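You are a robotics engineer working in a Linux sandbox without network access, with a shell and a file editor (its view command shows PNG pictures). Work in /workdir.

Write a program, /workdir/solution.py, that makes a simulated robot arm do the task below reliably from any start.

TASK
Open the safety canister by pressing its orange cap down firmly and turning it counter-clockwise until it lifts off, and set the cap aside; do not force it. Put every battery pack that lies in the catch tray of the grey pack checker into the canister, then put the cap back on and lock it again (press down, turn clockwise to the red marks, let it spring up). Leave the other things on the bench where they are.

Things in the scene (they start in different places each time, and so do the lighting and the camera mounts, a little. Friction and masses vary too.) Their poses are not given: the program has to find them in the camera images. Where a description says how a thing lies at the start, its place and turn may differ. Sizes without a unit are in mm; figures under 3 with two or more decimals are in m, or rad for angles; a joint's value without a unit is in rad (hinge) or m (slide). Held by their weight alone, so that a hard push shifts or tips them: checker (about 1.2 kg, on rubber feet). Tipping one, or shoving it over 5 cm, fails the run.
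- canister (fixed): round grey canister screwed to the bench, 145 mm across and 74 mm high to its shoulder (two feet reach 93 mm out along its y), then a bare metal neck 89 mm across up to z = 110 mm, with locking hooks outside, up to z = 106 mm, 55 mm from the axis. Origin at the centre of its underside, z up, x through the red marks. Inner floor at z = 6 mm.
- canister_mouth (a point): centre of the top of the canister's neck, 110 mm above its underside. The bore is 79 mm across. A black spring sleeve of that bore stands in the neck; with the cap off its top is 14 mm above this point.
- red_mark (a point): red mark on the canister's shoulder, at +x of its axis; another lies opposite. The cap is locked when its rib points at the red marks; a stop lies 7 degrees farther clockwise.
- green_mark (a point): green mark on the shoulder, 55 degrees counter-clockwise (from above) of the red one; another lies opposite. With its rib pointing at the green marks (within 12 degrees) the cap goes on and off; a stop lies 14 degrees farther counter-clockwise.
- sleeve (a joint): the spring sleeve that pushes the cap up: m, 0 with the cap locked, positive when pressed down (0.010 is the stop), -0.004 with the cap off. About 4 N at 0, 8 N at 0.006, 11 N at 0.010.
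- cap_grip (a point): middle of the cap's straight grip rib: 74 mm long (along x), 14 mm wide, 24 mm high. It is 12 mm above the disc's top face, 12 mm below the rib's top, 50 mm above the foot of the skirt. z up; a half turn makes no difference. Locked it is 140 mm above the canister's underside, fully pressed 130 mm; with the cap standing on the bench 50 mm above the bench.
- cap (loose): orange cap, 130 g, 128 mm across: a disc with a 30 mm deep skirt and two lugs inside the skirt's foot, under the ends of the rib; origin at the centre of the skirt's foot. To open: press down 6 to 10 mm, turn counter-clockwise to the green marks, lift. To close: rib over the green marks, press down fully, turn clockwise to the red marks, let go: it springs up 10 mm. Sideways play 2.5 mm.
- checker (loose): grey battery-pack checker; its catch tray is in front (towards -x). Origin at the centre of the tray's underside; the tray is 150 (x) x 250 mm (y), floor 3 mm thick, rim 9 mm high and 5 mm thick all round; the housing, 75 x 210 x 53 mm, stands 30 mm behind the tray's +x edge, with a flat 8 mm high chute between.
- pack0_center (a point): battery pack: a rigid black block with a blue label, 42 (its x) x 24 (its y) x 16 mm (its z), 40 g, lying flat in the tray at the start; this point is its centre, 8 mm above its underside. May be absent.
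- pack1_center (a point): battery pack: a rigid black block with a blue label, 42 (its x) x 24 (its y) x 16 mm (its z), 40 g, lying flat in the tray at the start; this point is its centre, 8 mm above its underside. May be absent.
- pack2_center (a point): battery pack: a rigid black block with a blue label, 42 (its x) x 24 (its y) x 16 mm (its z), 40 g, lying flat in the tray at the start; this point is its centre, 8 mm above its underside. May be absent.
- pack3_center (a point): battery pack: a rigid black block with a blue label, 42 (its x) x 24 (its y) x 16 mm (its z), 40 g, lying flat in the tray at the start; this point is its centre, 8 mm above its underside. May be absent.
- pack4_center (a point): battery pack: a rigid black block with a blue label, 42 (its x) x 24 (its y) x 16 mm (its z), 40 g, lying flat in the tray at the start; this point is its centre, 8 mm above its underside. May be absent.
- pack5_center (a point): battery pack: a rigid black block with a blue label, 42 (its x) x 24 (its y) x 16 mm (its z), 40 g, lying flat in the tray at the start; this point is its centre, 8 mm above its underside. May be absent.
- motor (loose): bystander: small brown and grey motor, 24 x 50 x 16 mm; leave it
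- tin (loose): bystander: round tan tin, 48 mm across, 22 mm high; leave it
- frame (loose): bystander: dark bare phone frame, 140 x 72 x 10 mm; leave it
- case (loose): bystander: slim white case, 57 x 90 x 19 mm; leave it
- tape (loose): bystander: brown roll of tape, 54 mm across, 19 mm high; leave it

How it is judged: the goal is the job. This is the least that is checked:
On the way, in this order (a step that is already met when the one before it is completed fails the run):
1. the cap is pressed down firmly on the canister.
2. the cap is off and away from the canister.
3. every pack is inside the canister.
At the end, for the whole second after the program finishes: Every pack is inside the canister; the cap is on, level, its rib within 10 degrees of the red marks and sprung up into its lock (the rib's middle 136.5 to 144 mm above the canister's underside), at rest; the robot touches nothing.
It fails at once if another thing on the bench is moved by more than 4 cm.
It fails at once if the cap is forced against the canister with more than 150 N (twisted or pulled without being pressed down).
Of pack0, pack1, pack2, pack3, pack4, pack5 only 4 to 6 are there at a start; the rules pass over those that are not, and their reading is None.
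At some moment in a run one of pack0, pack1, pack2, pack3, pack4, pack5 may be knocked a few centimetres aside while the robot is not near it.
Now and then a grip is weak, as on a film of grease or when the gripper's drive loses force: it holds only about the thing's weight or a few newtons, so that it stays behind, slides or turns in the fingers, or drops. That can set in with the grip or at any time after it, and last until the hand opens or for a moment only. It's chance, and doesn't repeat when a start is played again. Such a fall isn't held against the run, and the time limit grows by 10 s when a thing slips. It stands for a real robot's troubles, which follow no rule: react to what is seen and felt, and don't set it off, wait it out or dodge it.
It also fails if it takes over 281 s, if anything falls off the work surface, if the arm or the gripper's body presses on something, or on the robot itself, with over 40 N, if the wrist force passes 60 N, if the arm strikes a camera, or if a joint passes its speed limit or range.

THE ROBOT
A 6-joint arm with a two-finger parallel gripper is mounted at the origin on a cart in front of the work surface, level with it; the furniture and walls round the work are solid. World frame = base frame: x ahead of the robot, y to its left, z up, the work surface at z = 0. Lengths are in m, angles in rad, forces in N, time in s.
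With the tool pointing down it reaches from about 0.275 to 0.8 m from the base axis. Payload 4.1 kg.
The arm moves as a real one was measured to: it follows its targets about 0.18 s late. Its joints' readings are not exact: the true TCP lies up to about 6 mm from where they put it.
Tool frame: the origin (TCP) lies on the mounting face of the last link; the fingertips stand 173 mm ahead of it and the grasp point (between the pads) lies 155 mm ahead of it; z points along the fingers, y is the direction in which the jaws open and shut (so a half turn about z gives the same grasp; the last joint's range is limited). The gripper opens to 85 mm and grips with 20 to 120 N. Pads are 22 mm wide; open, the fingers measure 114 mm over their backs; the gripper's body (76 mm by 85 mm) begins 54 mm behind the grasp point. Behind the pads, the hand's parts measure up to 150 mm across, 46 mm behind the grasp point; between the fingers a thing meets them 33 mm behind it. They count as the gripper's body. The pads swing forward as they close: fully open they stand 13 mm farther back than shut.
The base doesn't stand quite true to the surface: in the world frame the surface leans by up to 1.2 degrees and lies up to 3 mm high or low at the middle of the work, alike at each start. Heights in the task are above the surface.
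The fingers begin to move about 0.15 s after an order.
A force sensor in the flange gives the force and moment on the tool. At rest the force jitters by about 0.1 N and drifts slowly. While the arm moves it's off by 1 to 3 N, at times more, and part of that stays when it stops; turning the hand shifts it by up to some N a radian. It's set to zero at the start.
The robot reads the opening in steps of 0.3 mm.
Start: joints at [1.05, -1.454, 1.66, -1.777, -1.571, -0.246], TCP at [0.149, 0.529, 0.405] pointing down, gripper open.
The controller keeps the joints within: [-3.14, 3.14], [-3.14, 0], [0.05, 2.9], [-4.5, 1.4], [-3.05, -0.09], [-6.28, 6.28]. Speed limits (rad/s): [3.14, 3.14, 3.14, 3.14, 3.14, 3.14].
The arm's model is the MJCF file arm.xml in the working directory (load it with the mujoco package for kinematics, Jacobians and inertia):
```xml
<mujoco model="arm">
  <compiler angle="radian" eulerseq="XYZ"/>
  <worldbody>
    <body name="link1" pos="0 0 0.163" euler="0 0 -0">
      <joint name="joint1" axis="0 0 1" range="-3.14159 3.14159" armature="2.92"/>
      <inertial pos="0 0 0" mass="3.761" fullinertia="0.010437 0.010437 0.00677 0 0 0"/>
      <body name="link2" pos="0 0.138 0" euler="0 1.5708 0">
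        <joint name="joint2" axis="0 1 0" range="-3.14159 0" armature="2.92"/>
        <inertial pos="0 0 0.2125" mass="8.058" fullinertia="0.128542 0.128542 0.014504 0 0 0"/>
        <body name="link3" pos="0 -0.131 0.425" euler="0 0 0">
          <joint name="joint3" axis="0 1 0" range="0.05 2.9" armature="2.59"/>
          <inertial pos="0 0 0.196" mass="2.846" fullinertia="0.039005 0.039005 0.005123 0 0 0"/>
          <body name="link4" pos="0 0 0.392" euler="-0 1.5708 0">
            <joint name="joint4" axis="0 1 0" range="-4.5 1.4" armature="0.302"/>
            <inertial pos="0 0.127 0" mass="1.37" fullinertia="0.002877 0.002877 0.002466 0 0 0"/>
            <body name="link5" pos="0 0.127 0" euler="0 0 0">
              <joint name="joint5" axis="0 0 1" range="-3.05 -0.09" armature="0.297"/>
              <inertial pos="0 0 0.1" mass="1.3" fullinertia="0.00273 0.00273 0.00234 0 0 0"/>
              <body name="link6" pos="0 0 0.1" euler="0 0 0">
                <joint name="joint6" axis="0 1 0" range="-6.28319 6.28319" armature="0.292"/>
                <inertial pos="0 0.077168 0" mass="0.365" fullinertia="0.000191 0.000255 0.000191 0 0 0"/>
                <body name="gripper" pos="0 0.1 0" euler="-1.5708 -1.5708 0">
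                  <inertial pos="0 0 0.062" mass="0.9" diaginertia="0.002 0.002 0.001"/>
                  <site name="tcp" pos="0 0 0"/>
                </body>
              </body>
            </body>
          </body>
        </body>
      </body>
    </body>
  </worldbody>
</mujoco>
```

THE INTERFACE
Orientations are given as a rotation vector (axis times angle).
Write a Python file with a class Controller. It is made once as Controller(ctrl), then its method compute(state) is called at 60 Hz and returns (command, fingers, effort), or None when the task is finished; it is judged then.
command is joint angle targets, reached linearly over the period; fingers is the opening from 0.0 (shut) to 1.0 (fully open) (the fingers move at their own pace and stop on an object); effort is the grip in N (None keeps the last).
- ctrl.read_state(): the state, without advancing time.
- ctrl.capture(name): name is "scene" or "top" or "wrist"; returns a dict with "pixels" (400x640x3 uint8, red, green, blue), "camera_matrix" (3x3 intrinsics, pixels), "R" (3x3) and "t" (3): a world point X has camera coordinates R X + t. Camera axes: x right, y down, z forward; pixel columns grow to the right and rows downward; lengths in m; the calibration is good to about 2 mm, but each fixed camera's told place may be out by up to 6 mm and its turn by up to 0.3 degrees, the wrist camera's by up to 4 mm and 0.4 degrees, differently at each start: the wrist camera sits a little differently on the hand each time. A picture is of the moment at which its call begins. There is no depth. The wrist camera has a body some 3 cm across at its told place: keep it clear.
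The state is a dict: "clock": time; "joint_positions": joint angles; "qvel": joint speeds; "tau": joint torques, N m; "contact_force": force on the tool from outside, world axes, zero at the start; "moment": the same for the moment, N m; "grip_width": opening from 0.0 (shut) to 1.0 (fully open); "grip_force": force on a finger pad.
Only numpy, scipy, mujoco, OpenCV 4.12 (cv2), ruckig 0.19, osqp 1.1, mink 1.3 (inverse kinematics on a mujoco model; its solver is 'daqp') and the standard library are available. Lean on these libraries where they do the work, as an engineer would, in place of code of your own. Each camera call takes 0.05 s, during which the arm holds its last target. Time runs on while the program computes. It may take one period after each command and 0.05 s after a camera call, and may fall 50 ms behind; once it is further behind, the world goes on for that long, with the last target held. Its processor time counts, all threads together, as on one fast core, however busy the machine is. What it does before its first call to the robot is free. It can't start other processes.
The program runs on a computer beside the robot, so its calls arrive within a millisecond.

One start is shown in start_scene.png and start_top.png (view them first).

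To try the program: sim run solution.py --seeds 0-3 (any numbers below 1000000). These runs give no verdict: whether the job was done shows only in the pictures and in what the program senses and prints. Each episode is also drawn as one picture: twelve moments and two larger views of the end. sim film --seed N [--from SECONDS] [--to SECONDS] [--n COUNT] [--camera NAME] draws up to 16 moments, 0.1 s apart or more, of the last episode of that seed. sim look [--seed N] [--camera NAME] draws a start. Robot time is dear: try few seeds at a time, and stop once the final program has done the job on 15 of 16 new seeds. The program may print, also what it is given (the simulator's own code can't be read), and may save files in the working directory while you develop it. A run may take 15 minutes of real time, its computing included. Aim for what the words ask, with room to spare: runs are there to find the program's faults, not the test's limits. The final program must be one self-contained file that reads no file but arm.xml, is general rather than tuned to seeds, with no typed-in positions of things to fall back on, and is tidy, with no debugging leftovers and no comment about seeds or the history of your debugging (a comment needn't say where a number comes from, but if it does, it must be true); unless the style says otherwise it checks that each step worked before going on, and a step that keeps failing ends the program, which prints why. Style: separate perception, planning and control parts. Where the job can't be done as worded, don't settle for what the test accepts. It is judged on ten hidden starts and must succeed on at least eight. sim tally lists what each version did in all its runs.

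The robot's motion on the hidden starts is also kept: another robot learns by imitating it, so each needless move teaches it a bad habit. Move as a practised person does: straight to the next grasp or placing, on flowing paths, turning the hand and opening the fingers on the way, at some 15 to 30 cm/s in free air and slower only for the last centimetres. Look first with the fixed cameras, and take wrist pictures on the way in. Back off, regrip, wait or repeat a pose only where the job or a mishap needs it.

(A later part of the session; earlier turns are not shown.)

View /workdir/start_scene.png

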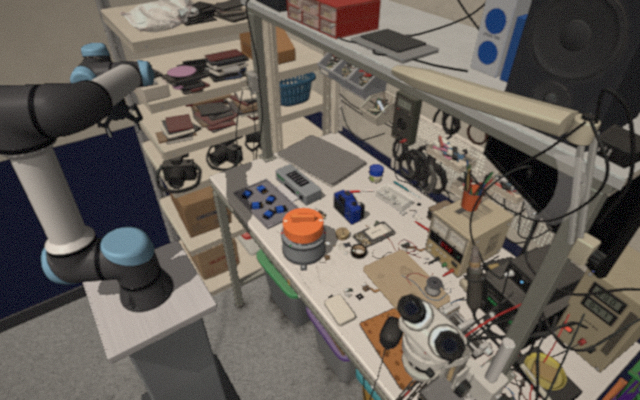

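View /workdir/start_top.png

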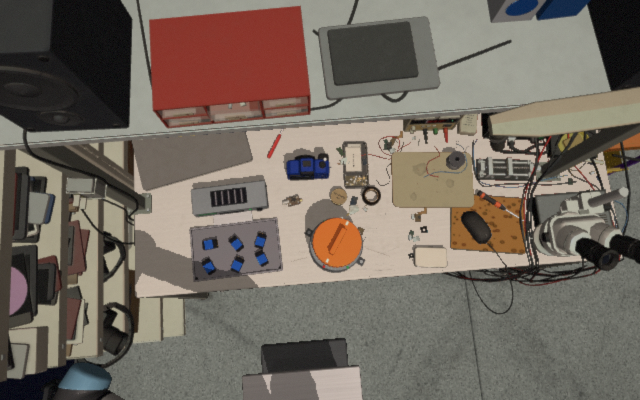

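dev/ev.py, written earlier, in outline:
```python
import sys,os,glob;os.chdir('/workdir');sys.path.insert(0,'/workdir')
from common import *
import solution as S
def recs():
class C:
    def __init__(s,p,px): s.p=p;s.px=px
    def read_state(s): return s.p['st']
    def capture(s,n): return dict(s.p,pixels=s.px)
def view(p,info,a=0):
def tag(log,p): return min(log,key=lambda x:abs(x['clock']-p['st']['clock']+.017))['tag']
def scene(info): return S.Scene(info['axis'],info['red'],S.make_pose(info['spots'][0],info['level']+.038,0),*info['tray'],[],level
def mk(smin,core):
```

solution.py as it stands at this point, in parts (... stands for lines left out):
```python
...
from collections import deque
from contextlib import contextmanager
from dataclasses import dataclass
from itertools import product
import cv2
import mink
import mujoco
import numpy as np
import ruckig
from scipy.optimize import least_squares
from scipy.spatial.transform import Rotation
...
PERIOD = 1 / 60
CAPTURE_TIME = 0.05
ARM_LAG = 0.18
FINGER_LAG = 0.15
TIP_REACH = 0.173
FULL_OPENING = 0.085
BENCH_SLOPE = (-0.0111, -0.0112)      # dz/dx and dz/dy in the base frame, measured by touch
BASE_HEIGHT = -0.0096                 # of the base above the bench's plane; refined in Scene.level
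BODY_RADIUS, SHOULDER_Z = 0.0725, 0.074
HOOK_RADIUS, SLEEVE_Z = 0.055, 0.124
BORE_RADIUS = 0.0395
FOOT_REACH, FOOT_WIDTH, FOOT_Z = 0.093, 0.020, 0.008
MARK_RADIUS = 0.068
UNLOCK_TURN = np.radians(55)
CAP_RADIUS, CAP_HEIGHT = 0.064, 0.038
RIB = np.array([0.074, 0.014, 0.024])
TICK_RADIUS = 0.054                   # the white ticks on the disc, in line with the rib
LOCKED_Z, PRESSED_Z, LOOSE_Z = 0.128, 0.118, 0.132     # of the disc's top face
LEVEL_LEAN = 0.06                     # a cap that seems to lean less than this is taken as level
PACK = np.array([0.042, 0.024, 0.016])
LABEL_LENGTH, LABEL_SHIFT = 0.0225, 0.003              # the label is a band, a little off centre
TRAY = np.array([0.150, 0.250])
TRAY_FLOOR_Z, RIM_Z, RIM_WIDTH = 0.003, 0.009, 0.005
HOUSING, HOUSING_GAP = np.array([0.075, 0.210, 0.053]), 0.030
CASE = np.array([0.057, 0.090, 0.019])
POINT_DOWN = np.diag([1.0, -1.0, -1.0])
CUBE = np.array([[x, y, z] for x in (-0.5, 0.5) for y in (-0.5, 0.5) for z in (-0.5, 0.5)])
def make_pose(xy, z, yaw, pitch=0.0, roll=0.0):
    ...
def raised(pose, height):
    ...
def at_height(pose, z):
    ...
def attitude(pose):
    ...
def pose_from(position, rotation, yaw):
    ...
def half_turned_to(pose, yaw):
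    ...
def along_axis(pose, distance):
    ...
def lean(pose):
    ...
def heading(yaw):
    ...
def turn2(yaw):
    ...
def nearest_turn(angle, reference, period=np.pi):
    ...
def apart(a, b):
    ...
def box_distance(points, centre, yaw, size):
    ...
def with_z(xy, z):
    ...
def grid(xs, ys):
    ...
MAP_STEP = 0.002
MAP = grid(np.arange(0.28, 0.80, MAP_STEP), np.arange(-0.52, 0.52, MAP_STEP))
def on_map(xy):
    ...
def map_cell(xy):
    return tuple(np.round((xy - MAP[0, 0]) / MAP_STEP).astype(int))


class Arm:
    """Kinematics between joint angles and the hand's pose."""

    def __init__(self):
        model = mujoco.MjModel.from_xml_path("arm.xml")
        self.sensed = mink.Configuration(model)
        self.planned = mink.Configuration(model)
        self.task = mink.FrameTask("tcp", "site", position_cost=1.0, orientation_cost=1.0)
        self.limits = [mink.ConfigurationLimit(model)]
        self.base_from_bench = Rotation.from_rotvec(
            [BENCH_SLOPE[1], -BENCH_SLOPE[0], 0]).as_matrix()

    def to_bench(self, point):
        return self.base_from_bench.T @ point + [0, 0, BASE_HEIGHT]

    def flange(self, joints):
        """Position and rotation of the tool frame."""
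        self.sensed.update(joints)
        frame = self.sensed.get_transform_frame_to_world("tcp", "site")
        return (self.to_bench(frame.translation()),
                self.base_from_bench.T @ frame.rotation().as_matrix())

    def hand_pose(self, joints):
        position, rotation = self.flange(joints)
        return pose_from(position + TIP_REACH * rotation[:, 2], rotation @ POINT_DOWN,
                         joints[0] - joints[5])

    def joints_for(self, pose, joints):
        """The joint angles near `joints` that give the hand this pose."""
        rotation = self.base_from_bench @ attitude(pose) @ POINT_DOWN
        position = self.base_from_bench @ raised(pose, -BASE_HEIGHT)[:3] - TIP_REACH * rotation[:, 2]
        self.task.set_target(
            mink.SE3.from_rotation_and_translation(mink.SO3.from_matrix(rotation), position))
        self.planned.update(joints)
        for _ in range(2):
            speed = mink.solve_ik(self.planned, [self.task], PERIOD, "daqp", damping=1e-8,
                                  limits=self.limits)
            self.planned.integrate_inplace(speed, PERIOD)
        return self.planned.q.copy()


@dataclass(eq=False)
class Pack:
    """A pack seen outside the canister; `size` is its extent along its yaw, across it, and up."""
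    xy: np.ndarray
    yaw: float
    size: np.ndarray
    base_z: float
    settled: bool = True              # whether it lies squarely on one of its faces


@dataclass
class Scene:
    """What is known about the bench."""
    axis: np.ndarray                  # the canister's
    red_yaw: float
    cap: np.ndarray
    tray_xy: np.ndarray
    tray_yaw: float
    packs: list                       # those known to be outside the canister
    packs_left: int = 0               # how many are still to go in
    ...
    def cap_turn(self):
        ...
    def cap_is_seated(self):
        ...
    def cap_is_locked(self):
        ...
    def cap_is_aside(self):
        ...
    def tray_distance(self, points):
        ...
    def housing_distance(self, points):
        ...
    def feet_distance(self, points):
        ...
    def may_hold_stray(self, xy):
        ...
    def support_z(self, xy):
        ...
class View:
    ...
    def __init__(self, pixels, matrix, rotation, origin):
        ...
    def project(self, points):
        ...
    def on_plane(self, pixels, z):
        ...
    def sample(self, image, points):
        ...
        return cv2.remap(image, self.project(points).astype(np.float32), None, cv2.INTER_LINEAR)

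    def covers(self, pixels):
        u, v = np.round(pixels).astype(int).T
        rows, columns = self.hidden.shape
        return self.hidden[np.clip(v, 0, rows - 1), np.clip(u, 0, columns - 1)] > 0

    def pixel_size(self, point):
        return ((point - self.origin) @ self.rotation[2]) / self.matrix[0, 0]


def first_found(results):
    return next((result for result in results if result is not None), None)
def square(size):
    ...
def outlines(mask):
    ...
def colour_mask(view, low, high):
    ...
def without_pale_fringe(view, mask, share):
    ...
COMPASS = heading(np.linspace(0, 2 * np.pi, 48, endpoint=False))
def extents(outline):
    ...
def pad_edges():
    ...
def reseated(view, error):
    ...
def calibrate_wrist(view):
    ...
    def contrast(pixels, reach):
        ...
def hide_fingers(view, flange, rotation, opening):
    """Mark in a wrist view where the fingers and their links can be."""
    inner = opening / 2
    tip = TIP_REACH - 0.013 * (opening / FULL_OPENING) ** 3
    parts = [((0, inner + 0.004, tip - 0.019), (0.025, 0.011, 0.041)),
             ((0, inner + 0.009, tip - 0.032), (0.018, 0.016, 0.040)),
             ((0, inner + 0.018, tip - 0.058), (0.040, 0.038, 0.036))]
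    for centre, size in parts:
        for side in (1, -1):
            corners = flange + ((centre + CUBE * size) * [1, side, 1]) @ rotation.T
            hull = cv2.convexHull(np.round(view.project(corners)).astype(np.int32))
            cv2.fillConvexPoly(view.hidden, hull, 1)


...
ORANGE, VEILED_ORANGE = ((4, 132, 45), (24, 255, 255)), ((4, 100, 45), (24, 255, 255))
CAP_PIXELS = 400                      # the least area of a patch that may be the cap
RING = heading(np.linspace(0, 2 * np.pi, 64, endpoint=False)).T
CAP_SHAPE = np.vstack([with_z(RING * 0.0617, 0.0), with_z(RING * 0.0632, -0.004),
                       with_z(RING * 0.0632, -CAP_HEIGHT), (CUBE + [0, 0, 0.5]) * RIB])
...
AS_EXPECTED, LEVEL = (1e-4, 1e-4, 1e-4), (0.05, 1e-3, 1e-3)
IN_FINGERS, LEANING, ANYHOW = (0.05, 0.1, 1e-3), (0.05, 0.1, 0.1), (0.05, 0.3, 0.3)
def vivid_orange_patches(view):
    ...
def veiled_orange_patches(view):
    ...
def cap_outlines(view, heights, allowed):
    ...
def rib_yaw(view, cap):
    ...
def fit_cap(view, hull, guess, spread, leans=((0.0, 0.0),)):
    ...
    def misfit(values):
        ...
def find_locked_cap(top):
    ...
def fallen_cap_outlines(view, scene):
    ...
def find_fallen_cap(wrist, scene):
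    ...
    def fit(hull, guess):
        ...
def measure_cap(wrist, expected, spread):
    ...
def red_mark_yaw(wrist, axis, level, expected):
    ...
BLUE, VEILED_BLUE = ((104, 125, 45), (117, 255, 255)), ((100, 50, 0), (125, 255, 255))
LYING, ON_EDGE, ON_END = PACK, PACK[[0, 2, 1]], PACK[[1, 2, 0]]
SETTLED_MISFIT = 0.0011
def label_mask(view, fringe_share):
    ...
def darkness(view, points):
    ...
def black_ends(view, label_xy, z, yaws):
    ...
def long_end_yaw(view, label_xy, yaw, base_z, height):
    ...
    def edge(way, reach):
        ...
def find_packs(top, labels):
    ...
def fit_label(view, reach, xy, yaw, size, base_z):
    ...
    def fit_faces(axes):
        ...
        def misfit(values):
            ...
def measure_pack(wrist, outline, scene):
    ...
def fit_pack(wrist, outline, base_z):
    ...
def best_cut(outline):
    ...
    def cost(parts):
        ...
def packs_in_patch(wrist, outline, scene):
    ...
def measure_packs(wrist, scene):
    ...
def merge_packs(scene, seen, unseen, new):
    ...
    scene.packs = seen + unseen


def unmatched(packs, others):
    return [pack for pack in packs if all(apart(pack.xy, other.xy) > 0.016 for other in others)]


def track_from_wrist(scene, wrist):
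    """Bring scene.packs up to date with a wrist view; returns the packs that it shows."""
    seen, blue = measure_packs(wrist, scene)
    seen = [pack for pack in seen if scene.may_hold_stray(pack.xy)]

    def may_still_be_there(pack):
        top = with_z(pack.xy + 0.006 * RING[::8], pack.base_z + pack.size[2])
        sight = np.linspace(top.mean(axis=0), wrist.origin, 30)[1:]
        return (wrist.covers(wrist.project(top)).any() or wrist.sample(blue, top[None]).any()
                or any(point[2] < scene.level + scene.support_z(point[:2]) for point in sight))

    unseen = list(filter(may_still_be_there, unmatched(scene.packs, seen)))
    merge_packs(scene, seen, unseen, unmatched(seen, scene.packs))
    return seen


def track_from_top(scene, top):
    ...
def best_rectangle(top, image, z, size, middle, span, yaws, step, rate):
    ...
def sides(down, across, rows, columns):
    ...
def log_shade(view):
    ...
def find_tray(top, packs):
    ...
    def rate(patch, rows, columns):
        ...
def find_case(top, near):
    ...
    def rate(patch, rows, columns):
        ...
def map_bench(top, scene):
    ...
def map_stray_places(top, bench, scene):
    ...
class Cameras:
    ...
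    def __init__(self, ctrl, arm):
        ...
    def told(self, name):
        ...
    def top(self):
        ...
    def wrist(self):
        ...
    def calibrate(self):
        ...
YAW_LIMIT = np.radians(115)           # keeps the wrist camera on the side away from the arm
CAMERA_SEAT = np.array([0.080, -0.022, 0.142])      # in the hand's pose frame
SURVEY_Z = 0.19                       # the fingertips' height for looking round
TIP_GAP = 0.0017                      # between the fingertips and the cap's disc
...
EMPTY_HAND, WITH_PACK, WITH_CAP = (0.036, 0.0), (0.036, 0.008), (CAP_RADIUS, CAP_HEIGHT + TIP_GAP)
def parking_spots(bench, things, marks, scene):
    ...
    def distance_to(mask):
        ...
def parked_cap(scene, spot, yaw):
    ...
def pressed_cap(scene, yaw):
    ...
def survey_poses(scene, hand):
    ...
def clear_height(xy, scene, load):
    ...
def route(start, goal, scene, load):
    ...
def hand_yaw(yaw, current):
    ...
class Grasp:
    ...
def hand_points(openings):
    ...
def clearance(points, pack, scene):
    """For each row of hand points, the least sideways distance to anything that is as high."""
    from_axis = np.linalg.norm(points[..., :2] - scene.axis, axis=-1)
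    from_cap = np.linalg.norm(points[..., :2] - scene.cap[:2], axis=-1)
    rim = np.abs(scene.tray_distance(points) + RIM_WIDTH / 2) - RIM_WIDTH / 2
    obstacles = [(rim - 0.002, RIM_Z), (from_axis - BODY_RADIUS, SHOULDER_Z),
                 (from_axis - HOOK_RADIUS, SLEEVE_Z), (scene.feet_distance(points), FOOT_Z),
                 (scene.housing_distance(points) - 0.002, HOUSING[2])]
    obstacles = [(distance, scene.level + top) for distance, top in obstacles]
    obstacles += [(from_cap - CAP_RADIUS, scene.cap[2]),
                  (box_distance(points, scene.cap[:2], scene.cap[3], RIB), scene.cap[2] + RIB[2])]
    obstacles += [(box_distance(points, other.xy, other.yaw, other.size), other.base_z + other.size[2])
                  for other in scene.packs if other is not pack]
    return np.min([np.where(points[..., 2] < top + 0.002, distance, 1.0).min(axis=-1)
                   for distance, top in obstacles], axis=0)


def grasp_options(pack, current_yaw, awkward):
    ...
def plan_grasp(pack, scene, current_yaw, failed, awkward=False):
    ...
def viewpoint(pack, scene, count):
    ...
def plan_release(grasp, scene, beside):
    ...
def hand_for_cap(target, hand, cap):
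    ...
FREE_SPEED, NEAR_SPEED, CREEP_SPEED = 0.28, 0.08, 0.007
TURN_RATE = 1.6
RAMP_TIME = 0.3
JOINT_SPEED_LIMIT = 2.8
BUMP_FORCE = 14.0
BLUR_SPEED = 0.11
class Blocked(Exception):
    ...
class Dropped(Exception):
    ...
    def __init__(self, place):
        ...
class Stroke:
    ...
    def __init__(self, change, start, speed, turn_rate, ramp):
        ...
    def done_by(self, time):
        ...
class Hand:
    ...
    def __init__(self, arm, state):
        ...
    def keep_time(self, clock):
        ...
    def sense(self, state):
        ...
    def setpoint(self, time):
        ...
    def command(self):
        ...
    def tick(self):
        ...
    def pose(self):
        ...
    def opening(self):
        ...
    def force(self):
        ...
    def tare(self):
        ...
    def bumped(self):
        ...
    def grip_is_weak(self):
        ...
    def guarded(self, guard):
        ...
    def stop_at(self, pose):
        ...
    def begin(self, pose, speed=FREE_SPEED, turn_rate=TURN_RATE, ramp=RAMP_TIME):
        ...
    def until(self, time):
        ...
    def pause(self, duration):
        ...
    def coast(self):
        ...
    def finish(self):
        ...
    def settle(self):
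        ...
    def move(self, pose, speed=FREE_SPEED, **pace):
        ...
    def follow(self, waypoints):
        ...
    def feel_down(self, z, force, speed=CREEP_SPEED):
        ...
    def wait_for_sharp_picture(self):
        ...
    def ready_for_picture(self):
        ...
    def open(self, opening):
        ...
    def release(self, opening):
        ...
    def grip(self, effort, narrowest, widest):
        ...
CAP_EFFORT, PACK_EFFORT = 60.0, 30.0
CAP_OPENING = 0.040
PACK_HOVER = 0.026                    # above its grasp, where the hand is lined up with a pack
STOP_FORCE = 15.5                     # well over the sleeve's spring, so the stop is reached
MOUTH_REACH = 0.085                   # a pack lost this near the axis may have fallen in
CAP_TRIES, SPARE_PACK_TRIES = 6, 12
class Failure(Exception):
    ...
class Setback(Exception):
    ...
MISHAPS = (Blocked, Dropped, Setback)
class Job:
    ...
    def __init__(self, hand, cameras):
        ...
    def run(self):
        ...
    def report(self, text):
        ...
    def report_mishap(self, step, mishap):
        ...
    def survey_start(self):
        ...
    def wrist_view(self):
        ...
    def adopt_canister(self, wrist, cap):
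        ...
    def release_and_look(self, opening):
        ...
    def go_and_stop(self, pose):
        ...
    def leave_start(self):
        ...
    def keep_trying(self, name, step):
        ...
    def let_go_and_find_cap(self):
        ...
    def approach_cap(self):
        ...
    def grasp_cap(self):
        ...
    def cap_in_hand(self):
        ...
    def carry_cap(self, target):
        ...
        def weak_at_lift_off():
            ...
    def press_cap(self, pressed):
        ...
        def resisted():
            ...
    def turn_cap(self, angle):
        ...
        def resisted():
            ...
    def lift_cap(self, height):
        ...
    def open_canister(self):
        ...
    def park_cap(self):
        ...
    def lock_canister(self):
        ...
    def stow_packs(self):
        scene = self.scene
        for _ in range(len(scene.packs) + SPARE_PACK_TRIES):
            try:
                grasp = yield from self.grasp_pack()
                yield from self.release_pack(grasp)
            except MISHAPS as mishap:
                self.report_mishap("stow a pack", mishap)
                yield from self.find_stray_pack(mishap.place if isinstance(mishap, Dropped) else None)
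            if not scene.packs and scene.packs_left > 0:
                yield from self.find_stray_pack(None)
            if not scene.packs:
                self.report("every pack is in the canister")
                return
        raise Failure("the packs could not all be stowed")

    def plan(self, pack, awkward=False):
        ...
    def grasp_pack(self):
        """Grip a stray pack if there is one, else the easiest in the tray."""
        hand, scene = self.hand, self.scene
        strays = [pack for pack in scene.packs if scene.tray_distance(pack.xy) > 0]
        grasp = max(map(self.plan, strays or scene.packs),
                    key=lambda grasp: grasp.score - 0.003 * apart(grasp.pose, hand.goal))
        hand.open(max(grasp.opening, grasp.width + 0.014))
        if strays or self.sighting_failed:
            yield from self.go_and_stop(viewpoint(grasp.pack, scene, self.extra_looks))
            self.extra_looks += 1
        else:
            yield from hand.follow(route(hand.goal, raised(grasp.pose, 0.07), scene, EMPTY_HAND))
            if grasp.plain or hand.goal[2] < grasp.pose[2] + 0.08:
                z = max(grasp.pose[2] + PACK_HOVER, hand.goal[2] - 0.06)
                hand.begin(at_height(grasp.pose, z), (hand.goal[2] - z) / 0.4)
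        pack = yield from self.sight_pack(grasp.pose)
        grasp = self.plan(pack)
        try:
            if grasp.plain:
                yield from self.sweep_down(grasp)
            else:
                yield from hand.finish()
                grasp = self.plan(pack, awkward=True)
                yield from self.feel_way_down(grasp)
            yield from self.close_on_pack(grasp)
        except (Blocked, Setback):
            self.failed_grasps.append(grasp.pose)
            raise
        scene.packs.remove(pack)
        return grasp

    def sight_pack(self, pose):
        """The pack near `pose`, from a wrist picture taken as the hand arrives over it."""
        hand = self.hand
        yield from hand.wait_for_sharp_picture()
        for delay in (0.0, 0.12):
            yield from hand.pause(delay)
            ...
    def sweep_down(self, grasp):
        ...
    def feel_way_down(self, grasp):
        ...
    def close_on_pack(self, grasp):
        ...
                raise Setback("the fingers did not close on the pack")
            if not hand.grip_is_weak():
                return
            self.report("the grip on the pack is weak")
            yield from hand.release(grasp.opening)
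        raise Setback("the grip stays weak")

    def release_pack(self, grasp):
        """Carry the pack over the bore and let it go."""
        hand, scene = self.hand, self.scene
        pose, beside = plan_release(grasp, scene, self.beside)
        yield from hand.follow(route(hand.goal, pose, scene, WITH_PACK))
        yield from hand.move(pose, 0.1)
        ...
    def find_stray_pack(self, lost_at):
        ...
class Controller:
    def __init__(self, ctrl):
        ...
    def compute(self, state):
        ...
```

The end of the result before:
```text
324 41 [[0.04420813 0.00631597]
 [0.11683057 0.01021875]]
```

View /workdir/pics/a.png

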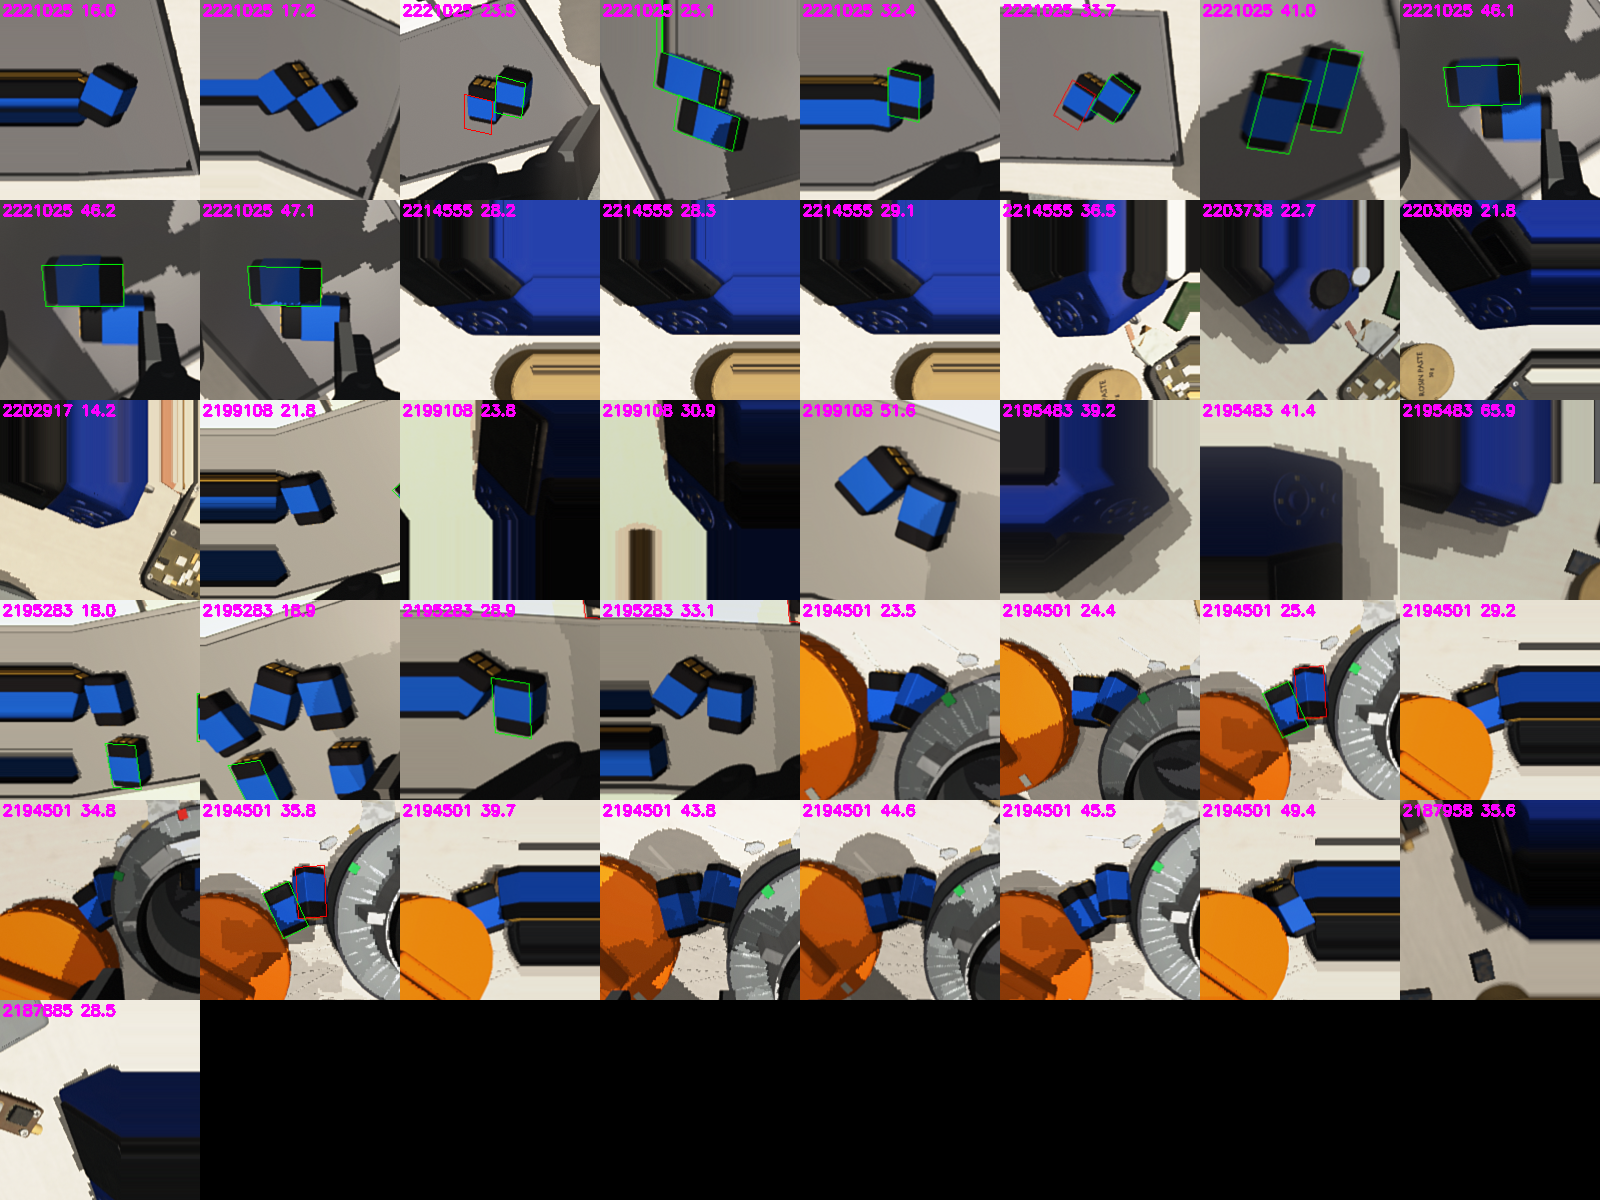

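```bash
cd /workdir && cat > dev/ed6.py <<'EOF'
p='/workdir/solution.py'
s=open(p).read()
def rep(a,b):
    global s
    assert s.count(a)==1,(a,s.count(a))
    s=s.replace(a,b)
rep('''def track_from_wrist(scene, wrist):
''','''def find_glimpses(wrist, blue, scene):
    """Boxes that a half-hidden pack may fill, round blue in the tray that no known pack explains."""
    rest, base_z = blue.copy(), scene.level + TRAY_FLOOR_Z
    for pack in scene.packs:
        pose = make_pose(pack.xy, pack.base_z + pack.size[2] / 2, pack.yaw)
        wrist.fill(rest, pose[:3] + (CUBE * (pack.size + 0.008)) @ attitude(pose).T, 0)
    boxes = [cv2.minAreaRect(wrist.on_plane(outline[:, 0], base_z + PACK[2]).astype(np.float32))
             for outline in outlines(rest) if cv2.contourArea(outline) > 60]
    ends = PACK[0] - LABEL_LENGTH + 2 * LABEL_SHIFT
    return [Pack(np.array(xy), np.radians(angle), np.r_[np.add(sides, ends), PACK[2]], base_z, False)
            for xy, sides, angle in boxes if scene.tray_distance(np.array(xy)) < 0]


def track_from_wrist(scene, wrist):
''')
rep('''    merge_packs(scene, seen, unseen, unmatched(seen, scene.packs))
''','''    merge_packs(scene, seen, unseen, unmatched(seen, scene.packs))
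    scene.glimpses = find_glimpses(wrist, blue, scene)
''')
rep('''    def pixel_size(self, point):''','''    def fill(self, image, corners, value):
        """Paint a convex body, given by its corners in space, into an image."""
        hull = cv2.convexHull(np.round(self.project(corners)).astype(np.int32))
        cv2.fillConvexPoly(image, hull, value)

    def pixel_size(self, point):''')
rep('''            corners = flange + ((centre + CUBE * size) * [1, side, 1]) @ rotation.T
            hull = cv2.convexHull(np.round(view.project(corners)).astype(np.int32))
            cv2.fillConvexPoly(view.hidden, hull, 1)
''','''            view.fill(view.hidden, flange + ((centre + CUBE * size) * [1, side, 1]) @ rotation.T, 1)
''')
rep('''    packs_left: int = 0 ''','''    glimpses: list = ()               # boxes round half-hidden packs in the last wrist view
    packs_left: int = 0 ''')
rep("for other in scene.packs if other is not pack]","for other in (*scene.packs, *scene.glimpses) if other is not pack]")
rep('''        strays = [pack for pack in scene.packs if scene.tray_distance(pack.xy) > 0]
''','''        scene.glimpses = ()
        strays = [pack for pack in scene.packs if scene.tray_distance(pack.xy) > 0]
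''')
rep("glimpses: list = () ","glimpses: tuple = ()")
rep('''    return [Pack(np.array(xy), np.radians(angle), np.r_[np.add(sides, ends), PACK[2]], base_z, False)
            for xy, sides, angle in boxes if scene.tray_distance(np.array(xy)) < 0]''',
'''    return tuple(Pack(np.array(xy), np.radians(angle), np.r_[np.add(sides, ends), PACK[2]], base_z)
                 for xy, sides, angle in boxes if scene.tray_distance(np.array(xy)) < 0)''')
open(p,'w').write(s)
EOF
python dev/ed6.py && awk 'length>104{print FILENAME": "FNR}' solution.py; sed -n '/^class Scene/,/locked_z/p' solution.py; cd dev && cat > ev11.py <<'EOF'
from ev import *
ims=[];n=ch=np_=0
for k,log,pics,info in recs():
    sc=scene(info);tops=[p for p in pics if p['name']=='top'];cam=S.Cameras(C(tops[0],tops[0]['pixels']),arm);cam.top_error=info['terr'];t0=cam.top()
    b,_,_=S.map_bench(t0,sc);sc.stray_places=S.map_stray_places(t0,b,sc)
    sc.packs=[q for q in S.find_packs(t0,S.label_mask(t0,.6)) if sc.tray_distance(q.xy)<0];sc.packs_left=len(sc.packs)
    for p in pics[2:]:
        t=tag(log,p)
        if p['name']=='top':
            if 'release_pack' in t: sc.packs_left-=1
            cam.ctrl=C(p,p['pixels']);S.track_from_top(sc,cam.top());continue
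        if 'pack' not in t: continue
        w,h=view(p,info);seen=S.track_from_wrist(sc,w)
        if 'sight_pack' not in t: continue
        q=min(seen,key=lambda q:S.apart(q.xy,h),default=None)
        if q is None or S.apart(q.xy,h)>.06: continue
        g=S.plan_grasp(q,sc,h[3],[]);gl=sc.glimpses;sc.glimpses=();g0=S.plan_grasp(q,sc,h[3],[])
        if sc.tray_distance(q.xy)<0:
            n+=1;np_+=not g0.plain
            if g.plain!=g0.plain or np.abs(g.pose-g0.pose).max()>1e-6 or not g0.plain:
                ch+=1;im=w.pixels.copy()
                for x,col in [(x,(0,255,0)) for x in sc.packs]+[(x,(255,0,0)) for x in gl]:
                    c=S.with_z(x.xy+(np.array([[-1,-1],[1,-1],[1,1],[-1,1]])*x.size[:2]/2)@S.turn2(x.yaw).T,x.base_z+x.size[2]);cv2.polylines(im,[w.project(c).round().astype(np.int32)],True,col)
                cv2.putText(im,f"{k} {p['st']['clock']:.1f} {g0.plain}>{g.plain} w{g0.width*1e3:.0f}>{g.width*1e3:.0f} {q.settled}",(2,25),0,.7,(255,0,255),2);ims.append(im)
        if k!='2221025' or p['st']['clock']<45: sc.packs.remove(q)
        elif p['st']['clock']>47.25: break
print(n,ch,np_);sheet(ims[:12],'a.png',3)
EOF
python ev11.py
```

View /workdir/pics/a.png

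```text
class Scene:
    """What is known about the bench."""
    axis: np.ndarray                  # the canister's
    red_yaw: float
    cap: np.ndarray
    tray_xy: np.ndarray
    tray_yaw: float
    packs: list                       # those known to be outside the canister
    glimpses: tuple = ()              # boxes round half-hidden packs in the last wrist view
    packs_left: int = 0               # how many are still to go in
    stray_places: np.ndarray = None   # mask over MAP of where blue or orange means a pack or cap
    level: float = 0.0                # the bench's height as the arm's readings have it
    locked_z: float = None            # the cap's height as the wrist camera first saw it
88 4 4
```

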